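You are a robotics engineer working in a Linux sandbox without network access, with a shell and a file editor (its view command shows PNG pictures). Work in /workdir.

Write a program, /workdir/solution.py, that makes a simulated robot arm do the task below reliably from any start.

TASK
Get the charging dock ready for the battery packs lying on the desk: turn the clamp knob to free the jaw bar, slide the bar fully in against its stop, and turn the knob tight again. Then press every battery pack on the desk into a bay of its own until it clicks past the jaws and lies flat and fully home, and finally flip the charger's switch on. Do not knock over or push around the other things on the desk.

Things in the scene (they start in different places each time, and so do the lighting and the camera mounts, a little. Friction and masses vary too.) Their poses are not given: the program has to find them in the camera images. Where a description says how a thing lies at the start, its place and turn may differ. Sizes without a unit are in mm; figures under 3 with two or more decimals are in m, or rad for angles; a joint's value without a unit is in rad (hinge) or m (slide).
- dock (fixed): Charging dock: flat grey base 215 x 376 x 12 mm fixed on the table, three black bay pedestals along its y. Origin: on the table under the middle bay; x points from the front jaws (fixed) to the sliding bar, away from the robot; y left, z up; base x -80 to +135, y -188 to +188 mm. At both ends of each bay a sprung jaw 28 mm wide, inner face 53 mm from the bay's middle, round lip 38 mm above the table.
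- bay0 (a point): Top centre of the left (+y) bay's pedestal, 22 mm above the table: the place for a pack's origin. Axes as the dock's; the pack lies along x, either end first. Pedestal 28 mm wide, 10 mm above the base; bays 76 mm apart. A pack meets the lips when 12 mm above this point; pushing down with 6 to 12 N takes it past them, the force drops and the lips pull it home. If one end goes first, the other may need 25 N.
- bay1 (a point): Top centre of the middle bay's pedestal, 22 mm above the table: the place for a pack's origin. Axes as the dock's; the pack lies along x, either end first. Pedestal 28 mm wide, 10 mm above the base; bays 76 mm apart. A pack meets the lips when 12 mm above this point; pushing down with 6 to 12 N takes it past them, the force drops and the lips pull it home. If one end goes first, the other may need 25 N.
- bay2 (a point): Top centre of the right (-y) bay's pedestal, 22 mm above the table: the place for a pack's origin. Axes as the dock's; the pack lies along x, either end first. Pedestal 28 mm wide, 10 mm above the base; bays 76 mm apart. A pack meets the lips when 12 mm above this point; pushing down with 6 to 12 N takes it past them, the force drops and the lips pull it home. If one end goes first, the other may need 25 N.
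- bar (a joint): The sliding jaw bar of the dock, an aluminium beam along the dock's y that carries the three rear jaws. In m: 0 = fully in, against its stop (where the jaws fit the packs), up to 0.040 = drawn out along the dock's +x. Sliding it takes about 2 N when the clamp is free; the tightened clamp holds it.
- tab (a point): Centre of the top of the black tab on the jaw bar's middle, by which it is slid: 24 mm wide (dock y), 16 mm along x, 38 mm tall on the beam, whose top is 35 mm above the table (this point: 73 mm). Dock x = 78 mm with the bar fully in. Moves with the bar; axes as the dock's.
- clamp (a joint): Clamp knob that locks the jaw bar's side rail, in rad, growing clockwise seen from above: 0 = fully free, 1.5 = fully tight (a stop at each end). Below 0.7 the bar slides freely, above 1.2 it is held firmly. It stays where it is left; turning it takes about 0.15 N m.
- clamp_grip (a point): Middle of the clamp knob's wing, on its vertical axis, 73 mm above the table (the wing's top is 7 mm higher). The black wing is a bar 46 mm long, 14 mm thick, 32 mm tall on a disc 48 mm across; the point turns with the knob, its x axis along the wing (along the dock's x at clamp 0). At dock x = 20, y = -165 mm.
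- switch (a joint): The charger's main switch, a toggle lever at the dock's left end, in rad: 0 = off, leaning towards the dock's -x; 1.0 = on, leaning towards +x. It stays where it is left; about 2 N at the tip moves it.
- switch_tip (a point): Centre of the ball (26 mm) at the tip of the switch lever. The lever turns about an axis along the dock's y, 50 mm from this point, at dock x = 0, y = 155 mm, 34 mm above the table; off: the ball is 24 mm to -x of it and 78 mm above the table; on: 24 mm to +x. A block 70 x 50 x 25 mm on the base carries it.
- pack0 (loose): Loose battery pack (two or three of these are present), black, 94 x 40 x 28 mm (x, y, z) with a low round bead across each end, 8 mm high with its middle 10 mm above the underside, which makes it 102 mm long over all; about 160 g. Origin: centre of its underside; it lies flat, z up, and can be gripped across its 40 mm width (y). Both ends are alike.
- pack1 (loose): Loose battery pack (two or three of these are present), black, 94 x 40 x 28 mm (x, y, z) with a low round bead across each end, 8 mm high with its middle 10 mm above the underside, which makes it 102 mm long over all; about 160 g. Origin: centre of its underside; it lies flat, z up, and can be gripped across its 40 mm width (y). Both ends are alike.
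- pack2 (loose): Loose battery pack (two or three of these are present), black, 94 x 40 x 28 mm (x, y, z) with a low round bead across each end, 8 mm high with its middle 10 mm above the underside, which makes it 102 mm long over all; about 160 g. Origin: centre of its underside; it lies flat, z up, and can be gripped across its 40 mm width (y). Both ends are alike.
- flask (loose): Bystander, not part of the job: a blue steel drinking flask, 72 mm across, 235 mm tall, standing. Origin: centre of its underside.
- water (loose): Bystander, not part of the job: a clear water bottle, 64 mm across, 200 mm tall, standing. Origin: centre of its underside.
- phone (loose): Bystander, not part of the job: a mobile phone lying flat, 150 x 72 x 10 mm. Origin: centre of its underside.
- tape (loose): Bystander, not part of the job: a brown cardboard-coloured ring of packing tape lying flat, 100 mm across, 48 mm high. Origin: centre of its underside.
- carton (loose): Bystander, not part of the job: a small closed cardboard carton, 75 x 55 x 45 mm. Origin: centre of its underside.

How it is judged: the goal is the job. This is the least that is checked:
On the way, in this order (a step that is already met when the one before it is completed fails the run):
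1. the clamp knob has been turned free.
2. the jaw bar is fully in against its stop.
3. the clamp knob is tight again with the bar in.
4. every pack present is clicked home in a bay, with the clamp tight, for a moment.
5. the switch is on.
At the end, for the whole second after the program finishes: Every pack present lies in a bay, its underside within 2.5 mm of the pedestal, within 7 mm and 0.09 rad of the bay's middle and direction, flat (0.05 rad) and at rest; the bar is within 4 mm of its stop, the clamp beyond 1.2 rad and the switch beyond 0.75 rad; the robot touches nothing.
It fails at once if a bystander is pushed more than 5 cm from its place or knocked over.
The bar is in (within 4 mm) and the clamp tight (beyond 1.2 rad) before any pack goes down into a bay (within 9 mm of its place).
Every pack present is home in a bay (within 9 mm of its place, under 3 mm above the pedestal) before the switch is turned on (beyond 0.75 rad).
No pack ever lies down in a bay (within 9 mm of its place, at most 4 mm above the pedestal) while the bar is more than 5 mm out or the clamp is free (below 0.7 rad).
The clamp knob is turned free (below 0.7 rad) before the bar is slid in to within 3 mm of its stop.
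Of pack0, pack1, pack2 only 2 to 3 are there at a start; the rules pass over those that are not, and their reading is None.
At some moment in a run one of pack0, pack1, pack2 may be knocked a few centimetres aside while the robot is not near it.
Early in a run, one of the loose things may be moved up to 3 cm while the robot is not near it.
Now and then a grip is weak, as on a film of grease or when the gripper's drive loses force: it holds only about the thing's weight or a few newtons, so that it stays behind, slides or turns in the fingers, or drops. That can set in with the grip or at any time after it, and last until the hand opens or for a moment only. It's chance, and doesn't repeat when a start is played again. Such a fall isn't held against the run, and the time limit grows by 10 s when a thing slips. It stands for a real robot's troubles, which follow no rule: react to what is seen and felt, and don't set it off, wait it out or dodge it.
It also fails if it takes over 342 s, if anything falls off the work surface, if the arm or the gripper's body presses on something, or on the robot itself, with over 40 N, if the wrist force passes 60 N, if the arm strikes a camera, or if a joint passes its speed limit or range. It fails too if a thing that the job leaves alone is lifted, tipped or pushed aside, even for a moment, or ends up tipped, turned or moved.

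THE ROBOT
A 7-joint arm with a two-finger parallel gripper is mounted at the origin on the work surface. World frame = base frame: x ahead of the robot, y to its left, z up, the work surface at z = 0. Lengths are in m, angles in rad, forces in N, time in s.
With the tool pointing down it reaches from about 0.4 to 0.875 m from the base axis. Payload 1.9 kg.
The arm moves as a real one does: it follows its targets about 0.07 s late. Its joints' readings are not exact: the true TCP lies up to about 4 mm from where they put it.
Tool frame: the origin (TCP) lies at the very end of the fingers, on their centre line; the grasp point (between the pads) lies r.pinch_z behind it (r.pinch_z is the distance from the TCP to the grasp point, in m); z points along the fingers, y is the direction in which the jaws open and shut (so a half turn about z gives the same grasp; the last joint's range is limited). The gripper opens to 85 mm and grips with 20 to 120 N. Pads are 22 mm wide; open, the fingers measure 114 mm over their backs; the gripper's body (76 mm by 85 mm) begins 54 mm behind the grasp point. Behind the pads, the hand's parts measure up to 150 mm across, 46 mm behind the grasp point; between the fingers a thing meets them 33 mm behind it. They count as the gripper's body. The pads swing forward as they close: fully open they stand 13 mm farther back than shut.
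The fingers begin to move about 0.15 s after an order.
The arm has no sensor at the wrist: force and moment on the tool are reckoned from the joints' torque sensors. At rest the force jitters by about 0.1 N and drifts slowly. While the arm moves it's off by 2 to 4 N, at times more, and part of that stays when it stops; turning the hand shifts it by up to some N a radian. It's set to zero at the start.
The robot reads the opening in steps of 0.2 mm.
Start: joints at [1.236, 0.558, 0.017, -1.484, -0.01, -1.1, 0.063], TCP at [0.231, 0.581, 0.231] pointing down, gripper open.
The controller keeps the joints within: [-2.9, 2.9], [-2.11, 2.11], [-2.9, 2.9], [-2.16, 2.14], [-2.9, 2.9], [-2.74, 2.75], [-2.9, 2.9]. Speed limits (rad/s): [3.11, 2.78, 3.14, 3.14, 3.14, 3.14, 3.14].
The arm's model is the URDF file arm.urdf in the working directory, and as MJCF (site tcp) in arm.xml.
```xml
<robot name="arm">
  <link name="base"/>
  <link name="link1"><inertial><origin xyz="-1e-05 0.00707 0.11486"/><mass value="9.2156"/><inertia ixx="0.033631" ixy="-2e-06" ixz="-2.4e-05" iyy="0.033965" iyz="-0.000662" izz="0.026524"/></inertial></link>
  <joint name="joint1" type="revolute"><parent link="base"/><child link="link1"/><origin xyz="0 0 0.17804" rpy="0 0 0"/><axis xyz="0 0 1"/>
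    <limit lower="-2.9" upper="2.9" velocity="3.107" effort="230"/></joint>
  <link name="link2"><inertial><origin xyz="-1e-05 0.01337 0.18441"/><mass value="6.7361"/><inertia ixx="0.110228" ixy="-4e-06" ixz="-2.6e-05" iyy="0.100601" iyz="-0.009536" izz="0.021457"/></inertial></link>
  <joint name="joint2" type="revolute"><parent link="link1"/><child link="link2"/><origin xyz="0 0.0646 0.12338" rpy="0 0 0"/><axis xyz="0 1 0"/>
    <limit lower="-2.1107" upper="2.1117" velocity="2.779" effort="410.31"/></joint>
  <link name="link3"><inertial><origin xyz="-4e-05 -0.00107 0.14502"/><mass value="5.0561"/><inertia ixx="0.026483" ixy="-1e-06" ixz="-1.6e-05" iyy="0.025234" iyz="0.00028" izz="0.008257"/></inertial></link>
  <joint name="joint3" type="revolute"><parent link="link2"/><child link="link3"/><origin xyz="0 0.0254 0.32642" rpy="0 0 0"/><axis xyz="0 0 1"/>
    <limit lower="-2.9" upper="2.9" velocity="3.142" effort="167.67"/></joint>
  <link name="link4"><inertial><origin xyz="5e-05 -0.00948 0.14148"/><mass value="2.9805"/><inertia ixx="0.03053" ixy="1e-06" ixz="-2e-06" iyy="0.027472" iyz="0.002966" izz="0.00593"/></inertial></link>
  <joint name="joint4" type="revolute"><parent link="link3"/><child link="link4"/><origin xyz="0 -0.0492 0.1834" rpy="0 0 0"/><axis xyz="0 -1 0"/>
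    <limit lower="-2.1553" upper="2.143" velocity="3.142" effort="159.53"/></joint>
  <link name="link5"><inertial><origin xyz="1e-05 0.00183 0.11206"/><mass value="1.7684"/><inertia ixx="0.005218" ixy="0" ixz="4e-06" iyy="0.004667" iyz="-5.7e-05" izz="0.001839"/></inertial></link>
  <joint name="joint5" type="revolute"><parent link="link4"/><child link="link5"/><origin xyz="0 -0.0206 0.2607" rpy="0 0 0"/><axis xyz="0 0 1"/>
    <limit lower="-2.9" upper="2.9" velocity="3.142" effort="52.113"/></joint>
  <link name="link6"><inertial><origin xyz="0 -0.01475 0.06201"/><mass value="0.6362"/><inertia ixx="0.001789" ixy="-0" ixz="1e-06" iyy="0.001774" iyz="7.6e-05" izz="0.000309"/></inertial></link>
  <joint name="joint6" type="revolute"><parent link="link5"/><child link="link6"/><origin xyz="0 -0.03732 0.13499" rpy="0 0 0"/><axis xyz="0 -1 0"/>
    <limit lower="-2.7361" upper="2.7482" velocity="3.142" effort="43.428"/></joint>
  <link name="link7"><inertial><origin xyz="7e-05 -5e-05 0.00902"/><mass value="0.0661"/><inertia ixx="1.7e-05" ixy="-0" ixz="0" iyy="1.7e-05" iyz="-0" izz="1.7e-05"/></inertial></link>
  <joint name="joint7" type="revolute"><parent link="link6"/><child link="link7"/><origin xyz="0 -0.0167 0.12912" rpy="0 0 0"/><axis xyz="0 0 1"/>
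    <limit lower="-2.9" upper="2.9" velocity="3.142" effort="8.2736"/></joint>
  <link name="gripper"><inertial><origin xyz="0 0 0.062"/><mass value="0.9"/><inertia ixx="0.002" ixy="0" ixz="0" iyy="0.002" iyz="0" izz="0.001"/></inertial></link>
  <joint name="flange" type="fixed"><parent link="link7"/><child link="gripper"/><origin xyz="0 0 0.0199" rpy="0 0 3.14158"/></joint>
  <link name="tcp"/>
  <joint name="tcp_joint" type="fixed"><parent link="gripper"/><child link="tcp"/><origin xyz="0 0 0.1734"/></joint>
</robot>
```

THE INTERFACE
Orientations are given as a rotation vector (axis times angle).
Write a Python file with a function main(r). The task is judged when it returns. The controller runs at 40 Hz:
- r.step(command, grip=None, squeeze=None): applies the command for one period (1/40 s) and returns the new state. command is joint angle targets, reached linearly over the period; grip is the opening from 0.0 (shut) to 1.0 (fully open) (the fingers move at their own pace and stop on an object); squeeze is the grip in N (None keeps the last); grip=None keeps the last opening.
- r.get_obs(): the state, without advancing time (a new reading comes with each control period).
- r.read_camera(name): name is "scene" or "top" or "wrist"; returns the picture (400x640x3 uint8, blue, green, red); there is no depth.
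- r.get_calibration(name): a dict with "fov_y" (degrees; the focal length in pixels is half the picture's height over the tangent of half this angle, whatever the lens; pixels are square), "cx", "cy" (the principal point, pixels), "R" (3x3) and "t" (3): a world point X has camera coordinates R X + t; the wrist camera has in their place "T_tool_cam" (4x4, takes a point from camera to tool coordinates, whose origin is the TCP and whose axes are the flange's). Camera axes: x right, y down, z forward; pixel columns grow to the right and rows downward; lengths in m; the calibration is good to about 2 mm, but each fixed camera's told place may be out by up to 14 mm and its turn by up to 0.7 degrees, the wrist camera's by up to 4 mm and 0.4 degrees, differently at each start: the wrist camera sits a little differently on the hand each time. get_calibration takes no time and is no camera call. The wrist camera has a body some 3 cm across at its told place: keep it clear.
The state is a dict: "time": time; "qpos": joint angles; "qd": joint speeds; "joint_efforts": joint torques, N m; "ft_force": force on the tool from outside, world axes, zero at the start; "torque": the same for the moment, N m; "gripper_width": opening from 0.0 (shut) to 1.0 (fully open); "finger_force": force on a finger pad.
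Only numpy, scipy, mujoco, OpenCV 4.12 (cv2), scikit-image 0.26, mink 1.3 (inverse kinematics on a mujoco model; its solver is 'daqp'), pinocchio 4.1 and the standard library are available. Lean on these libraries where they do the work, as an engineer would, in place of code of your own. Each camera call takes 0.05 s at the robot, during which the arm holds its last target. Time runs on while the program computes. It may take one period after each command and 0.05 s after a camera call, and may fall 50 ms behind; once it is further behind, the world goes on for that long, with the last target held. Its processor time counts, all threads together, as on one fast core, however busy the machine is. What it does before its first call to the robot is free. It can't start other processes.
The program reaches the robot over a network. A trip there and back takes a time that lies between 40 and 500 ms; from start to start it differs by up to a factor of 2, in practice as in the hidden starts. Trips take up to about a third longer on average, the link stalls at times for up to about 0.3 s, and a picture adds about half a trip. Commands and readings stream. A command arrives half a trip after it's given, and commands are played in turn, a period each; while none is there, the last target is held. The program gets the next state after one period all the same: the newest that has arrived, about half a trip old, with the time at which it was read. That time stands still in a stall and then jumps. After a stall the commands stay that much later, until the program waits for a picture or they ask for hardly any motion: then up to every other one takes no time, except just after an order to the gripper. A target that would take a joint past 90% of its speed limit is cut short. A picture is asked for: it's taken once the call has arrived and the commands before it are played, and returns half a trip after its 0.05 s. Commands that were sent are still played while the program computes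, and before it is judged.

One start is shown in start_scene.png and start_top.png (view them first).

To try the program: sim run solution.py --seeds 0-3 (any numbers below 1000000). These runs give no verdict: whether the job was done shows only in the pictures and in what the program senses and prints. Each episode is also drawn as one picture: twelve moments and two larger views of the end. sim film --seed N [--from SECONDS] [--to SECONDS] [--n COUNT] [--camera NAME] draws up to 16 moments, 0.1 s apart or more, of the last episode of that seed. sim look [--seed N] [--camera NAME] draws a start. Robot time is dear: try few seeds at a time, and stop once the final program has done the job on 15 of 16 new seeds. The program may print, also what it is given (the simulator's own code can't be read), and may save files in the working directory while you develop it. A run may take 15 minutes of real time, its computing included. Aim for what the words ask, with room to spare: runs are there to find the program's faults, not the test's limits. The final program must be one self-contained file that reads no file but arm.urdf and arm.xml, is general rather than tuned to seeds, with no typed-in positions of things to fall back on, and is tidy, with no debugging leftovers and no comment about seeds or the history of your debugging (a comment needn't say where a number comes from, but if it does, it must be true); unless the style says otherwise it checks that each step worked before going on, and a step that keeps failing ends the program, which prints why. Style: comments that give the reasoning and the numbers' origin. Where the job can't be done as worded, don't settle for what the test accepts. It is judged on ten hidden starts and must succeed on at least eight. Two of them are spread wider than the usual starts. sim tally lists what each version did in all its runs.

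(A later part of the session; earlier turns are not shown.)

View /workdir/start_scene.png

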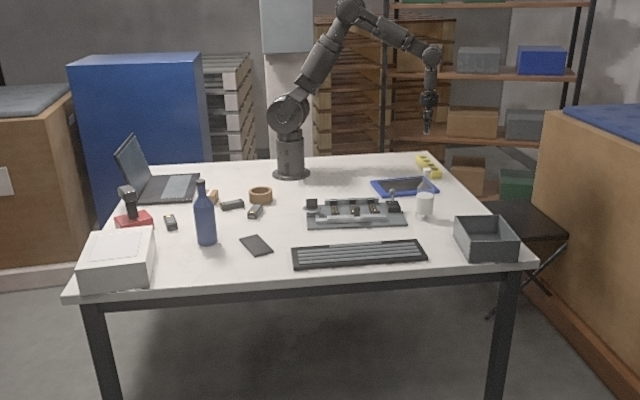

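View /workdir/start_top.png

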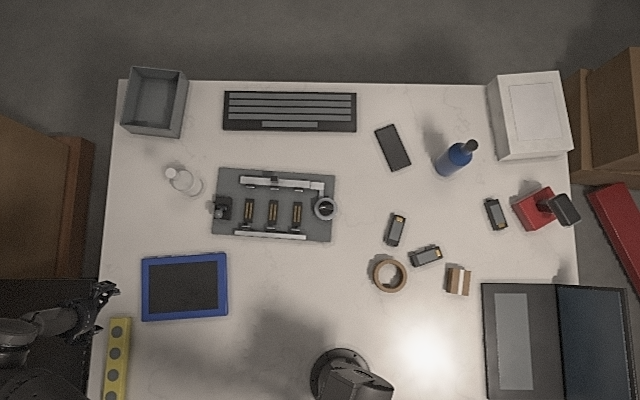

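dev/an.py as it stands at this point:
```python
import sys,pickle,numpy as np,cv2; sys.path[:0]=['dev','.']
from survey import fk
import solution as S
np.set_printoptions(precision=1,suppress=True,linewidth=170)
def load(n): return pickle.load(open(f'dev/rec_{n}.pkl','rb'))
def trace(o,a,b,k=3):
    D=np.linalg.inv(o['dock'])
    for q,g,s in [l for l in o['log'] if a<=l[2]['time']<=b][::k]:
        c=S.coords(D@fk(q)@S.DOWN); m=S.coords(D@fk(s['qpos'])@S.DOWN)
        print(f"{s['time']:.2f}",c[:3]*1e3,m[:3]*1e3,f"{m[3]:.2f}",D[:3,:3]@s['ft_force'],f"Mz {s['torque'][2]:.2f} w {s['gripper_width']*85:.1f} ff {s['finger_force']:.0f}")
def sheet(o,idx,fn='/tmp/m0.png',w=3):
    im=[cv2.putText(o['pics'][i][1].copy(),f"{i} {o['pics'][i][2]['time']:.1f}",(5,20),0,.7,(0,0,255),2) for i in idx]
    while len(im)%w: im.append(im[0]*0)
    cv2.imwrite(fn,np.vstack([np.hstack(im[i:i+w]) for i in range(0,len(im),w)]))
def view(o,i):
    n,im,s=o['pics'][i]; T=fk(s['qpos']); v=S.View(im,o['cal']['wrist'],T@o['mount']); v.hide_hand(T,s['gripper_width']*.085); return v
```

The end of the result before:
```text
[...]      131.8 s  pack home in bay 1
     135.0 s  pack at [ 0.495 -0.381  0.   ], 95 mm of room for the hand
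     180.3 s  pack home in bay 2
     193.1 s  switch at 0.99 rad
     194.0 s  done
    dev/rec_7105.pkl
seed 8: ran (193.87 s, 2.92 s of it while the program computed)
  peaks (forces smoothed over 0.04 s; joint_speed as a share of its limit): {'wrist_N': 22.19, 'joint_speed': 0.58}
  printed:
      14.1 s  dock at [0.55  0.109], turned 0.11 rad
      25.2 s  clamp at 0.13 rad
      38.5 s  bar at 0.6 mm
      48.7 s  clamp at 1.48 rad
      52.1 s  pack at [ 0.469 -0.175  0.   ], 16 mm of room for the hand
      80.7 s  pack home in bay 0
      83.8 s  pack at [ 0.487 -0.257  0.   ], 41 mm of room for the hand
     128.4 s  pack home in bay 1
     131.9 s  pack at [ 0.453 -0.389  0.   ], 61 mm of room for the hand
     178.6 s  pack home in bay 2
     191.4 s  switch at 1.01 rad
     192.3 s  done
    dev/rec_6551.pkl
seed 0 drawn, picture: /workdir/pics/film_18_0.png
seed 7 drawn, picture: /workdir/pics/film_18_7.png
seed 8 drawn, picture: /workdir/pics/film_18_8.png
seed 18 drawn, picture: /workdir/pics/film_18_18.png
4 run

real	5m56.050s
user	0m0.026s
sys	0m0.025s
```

```bash
cd /workdir; python -c "
import sys,glob,os; sys.path.insert(0,'dev')
from an import *
trace(load(7105),143,178,40);print()
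o=load(2921); trace(o,126.5,128.8,4);print(); trace(o,147.6,150,4)
"
```

```text
143.00 [ -22.9 -473.8   10. ] [ -22.6 -472.9    9.5] -0.52 [-1.2 -2.9 -0.9] Mz -0.17 w 60.1 ff 0
143.99 [ -22.9 -473.8   10. ] [ -22.6 -472.9    9.5] -0.52 [-1.3 -3.  -0.8] Mz -0.17 w 60.1 ff 0
145.35 [ -22.9 -473.8   15. ] [ -22.3 -473.1   10.4] -0.52 [-0.4 -4.  -2.1] Mz -0.25 w 39.3 ff 20
146.35 [ -22.9 -473.8   54.4] [ -25.4 -471.5   37.8] -0.52 [-0.5 -3.3 -2.7] Mz -0.21 w 38.5 ff 57
147.35 [ -22.9 -473.8  192.3] [ -22.9 -473.7  169.9] -0.52 [-0.9 -3.5 -2.1] Mz -0.22 w 38.5 ff 57
148.35 [ -22.9 -473.8  264.2] [ -23.2 -474.3  261.6] -0.52 [-1.4 -3.5 -2. ] Mz -0.21 w 38.5 ff 57
149.54 [ -32.3 -444.8  264.8] [ -26.6 -464.2  266.6] -0.50 [-1.1 -3.9 -1.4] Mz -0.22 w 38.5 ff 57
150.54 [ -42.  -208.1  264.8] [ -49.3 -253.2  266.6] -0.22 [-1.4 -3.3 -2. ] Mz -0.16 w 38.5 ff 57
151.54 [ -0.1 -76.5 264.8] [ -1.9 -80.3 264.5] -0.01 [-0.8 -2.7 -1.6] Mz -0.10 w 38.5 ff 57
152.72 [  0.1 -76.1 257.7] [  2.5 -75.5 262.2] -0.00 [-1.  -2.8 -1.6] Mz -0.10 w 38.5 ff 57
153.72 [  0.1 -76.1 243.8] [  0.1 -76.  246. ] -0.00 [-0.6 -4.2 -2.1] Mz -0.17 w 38.5 ff 57
154.73 [  0.1 -76.1 229.8] [  0.1 -75.5 231.9] -0.00 [-0.  -3.4 -1.9] Mz -0.17 w 38.5 ff 57
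155.72 [  0.1 -76.1 215.8] [  0.1 -75.6 218.1] -0.00 [-0.7 -1.9 -2.2] Mz -0.08 w 38.5 ff 57
156.72 [  0.1 -76.1 201.8] [ -0.  -75.8 204.9] -0.00 [ 0.4 -3.3 -2.4] Mz -0.18 w 38.5 ff 57
157.72 [  0.  -76.1 187.8] [  0.  -76.5 190.7] -0.00 [-0.4 -3.  -0.9] Mz -0.13 w 38.5 ff 57
158.72 [  0.1 -76.1 173.8] [ -0.  -76.5 176.9] -0.00 [-0.7 -3.1 -1.7] Mz -0.14 w 38.5 ff 57
159.72 [  0.1 -76.1 159.8] [  0.2 -76.2 162.7] -0.00 [-0.2 -2.3 -0.8] Mz -0.11 w 38.5 ff 57
160.72 [  0.1 -76.1 145.8] [  0.1 -76.2 148.7] -0.00 [ 0.1 -3.6 -1.8] Mz -0.18 w 38.5 ff 57
161.72 [  0.1 -76.1 131.8] [  0.2 -76.2 134.7] -0.00 [-0.4 -2.  -1.6] Mz -0.07 w 38.5 ff 57
162.73 [  0.1 -76.1 117.8] [  0.1 -75.8 120.6] -0.00 [ 0.2 -1.8 -1. ] Mz -0.10 w 38.5 ff 57
163.72 [  0.1 -76.1 103.8] [ -0.  -76.  106.9] -0.00 [-0.7 -1.9 -0.7] Mz -0.07 w 38.5 ff 57
164.73 [  0.1 -76.1  89.8] [ -0.  -76.   92.8] -0.00 [-0.3 -3.1 -1.4] Mz -0.14 w 38.5 ff 57
165.73 [  0.1 -76.1  75.8] [ -0.  -76.   78.8] -0.00 [-0.6 -2.9 -1.3] Mz -0.13 w 38.5 ff 57
166.72 [  0.  -76.1  61.8] [  0.  -76.5  64.9] -0.00 [-1.4 -4.1 -1.7] Mz -0.15 w 38.5 ff 57
167.72 [  0.  -76.1  52.7] [ -0.2 -76.   52.3] -0.00 [-0.5 -2.6 -2.4] Mz -0.12 w 38.5 ff 57
168.72 [  0.1 -76.1  49.1] [ -0.1 -76.3  49.8] -0.00 [ 0.2 -2.1 -0.6] Mz -0.12 w 38.5 ff 57
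169.73 [  0.1 -76.1  45.1] [  0.4 -76.2  46.1] -0.00 [-1.1 -2.8 -1.2] Mz -0.10 w 38.5 ff 57
170.72 [  0.1 -76.1  41.1] [  0.3 -76.2  42.6] -0.00 [-1.7 -2.1  9. ] Mz -0.10 w 38.5 ff 58
171.57 [  0.1 -76.1  38.2] [  0.4 -76.2  40.3] -0.00 [-3.1 -2.2  7.9] Mz -0.09 w 38.5 ff 58
172.72 [  0.  -76.1  34.7] [  0.  -76.2  35.6] -0.00 [-2.  -4.9 -1.9] Mz -0.16 w 38.5 ff 57
173.72 [  0.1 -76.1  33.5] [ -0.2 -76.1  34.1] -0.00 [-1.6 -3.4 -4.2] Mz -0.15 w 38.5 ff 57
174.72 [  0.1 -76.1  31.1] [ -0.2 -76.1  31.7] -0.00 [-3.8 -2.9  3.8] Mz -0.15 w 38.5 ff 58
175.72 [ -0.2 -76.1  39. ] [ -1.5 -76.3  34.3] -0.00 [ 0.3 -2.4  0.2] Mz -0.13 w 50.0 ff 0
176.72 [ -0.2 -76.1  56.7] [ -0.4 -76.1  49.9] -0.00 [-1.4 -2.4 -0.3] Mz -0.06 w 50.0 ff 0
177.73 [-20.  -49.7 125. ] [-14.2 -56.8 123.4] -0.01 [-0.1 -2.1 -0.7] Mz -0.16 w 84.8 ff 0

126.51 [ 147.8 -564.2   10. ] [ 147.4 -564.7    9.6] -1.98 [ 4.3 -1.7  0.5] Mz -0.50 w 60.1 ff 0
126.61 [ 147.8 -564.2   10. ] [ 147.4 -564.7    9.6] -1.98 [ 4.1 -2.   0.5] Mz -0.51 w 60.1 ff 0
126.71 [ 147.8 -564.2   10. ] [ 147.4 -564.7    9.6] -1.98 [ 4.3 -1.8  0.5] Mz -0.50 w 60.1 ff 0
126.79 [ 147.8 -564.2   10. ] [ 147.4 -564.7    9.7] -1.98 [ 4.3 -2.   0.5] Mz -0.53 w 60.1 ff 0
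126.91 [ 147.8 -564.2   10. ] [ 147.4 -564.7    9.6] -1.98 [ 4.4 -1.9  0.5] Mz -0.54 w 58.7 ff 0
127.01 [ 147.8 -564.2   10. ] [ 147.4 -564.7    9.7] -1.98 [ 4.3 -1.8  0.4] Mz -0.52 w 44.3 ff 0
127.09 [ 147.8 -564.2   10. ] [ 147.4 -564.8    9.7] -1.98 [ 2.9 -2.   5.7] Mz -0.50 w 39.3 ff 21
127.21 [ 147.8 -564.2   10. ] [ 147.4 -564.8    9.7] -1.98 [ 2.7 -2.1  8.7] Mz -0.51 w 39.3 ff 22
127.30 [ 147.8 -564.2   10. ] [ 147.4 -564.7    9.6] -1.98 [ 5.  -1.7 -0.5] Mz -0.54 w 39.5 ff 16
127.41 [ 147.8 -564.2   10. ] [ 147.4 -564.7    9.6] -1.98 [ 4.5 -1.8  0.4] Mz -0.49 w 39.8 ff 3
127.84 [ 147.8 -564.2   10.3] [ 147.4 -564.7    9.6] -1.98 [ 4.5 -1.6  0.4] Mz -0.51 w 39.8 ff 3
127.94 [ 147.8 -564.2   11.6] [ 147.4 -564.7    9.6] -1.98 [ 4.5 -1.7  0.5] Mz -0.51 w 39.8 ff 3
128.05 [ 147.8 -564.2   13. ] [ 147.4 -564.7    9.6] -1.98 [ 4.4 -1.7  0.5] Mz -0.50 w 39.8 ff 3
128.15 [ 147.8 -564.2   14.3] [ 147.5 -564.7    9.8] -1.98 [ 3.8 -1.3  0.2] Mz -0.49 w 39.8 ff 3
128.25 [ 147.8 -564.2   15. ] [ 147.7 -564.7   11.5] -1.98 [ 4.8 -2.5 -0.5] Mz -0.62 w 39.8 ff 3
128.35 [ 147.8 -564.2   14. ] [ 147.7 -564.6   13.9] -1.98 [ 5.8 -2.2  0.1] Mz -0.64 w 39.8 ff 3
128.45 [ 147.8 -564.2   12.6] [ 147.8 -564.5   14.7] -1.98 [ 4.6 -1.2  0.2] Mz -0.43 w 39.8 ff 3
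128.55 [ 147.8 -564.2   11.3] [ 147.8 -564.5   14.7] -1.98 [ 4.5 -1.3  0.2] Mz -0.44 w 39.8 ff 3
128.64 [ 147.8 -564.2   11. ] [ 147.8 -564.5   14.7] -1.98 [ 4.6 -1.2  0.4] Mz -0.44 w 39.8 ff 3
128.75 [ 147.8 -564.2   11. ] [ 147.8 -564.6   14.4] -1.98 [ 3.4 -1.  -0.1] Mz -0.40 w 39.8 ff 3

147.61 [ 147.6 -564.6   10. ] [ 147.5 -564.7    9.9] 1.16 [0.2 0.4 0.3] Mz -0.06 w 60.1 ff 0
147.71 [ 147.6 -564.6   10. ] [ 147.5 -564.7    9.8] 1.16 [0.  0.6 0. ] Mz -0.12 w 60.1 ff 0
147.82 [ 147.6 -564.6   10. ] [ 147.5 -564.6    9.8] 1.16 [-0.2  0.6  0. ] Mz -0.11 w 60.1 ff 0
147.92 [ 147.6 -564.6   10. ] [ 147.5 -564.7    9.8] 1.16 [-0.2  0.6  0.2] Mz -0.11 w 60.1 ff 0
148.02 [ 147.6 -564.6   10. ] [ 147.5 -564.7    9.8] 1.16 [-0.   0.6 -0.1] Mz -0.11 w 57.6 ff 0
148.10 [ 147.6 -564.6   10. ] [ 147.5 -564.7    9.8] 1.16 [ 0.1  0.5 -0.1] Mz -0.09 w 45.6 ff 0
148.21 [ 147.6 -564.6   10. ] [ 147.6 -564.7    9.9] 1.16 [-1.9 -1.9  8. ] Mz 0.11 w 39.3 ff 22
148.32 [ 147.6 -564.6   10. ] [ 147.6 -564.7    9.9] 1.16 [-1.6 -1.7  6.6] Mz 0.13 w 39.3 ff 22
148.42 [ 147.6 -564.6   10. ] [ 147.6 -564.5    9.8] 1.16 [ 1.  -0.1 -0.6] Mz 0.08 w 39.6 ff 9
148.89 [ 147.6 -564.6   10. ] [ 147.9 -564.     9.8] 1.16 [-0.1 -0.1  0.3] Mz 0.02 w 39.8 ff 3
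148.99 [ 147.6 -564.6   10.6] [ 147.9 -563.9    9.8] 1.17 [-0.1 -0.1  0.3] Mz 0.02 w 39.8 ff 3
149.08 [ 147.6 -564.6   12. ] [ 147.9 -563.9    9.8] 1.17 [-0.2 -0.2  0.2] Mz 0.04 w 39.8 ff 3
149.18 [ 147.6 -564.6   13.3] [ 147.9 -563.8    9.8] 1.17 [-0.3 -0.2  0.2] Mz 0.03 w 39.8 ff 3
149.29 [ 147.6 -564.6   14.6] [ 147.9 -563.8    9.8] 1.17 [-0.3 -0.3  0.2] Mz 0.03 w 39.8 ff 3
149.39 [ 147.6 -564.6   15. ] [ 147.5 -563.4   10.7] 1.17 [ 1.1  0.3 -0.9] Mz -0.10 w 39.8 ff 3
149.49 [ 147.6 -564.6   13.6] [ 147.6 -563.3   13. ] 1.16 [-0.1  1.5 -0. ] Mz -0.15 w 39.8 ff 3
149.58 [ 147.6 -564.6   12.3] [ 147.7 -563.5   13.9] 1.16 [0.4 1.2 0. ] Mz -0.05 w 39.8 ff 3
149.69 [ 147.6 -564.6   11. ] [ 147.5 -564.    14. ] 1.16 [0.8 0.2 0.2] Mz -0.06 w 39.8 ff 3
149.78 [ 147.6 -564.6   11. ] [ 147.5 -564.    13.9] 1.16 [0.7 0.3 0.4] Mz -0.06 w 39.8 ff 3
149.89 [ 147.6 -564.6   11. ] [ 147.9 -564.3   13.9] 1.16 [-0.8  1.4  0.4] Mz -0.10 w 39.8 ff 3
149.99 [ 147.6 -564.6   11. ] [ 148.2 -564.6   13.7] 1.16 [0.1 1.9 0.9] Mz -0.28 w 48.0 ff 0
```

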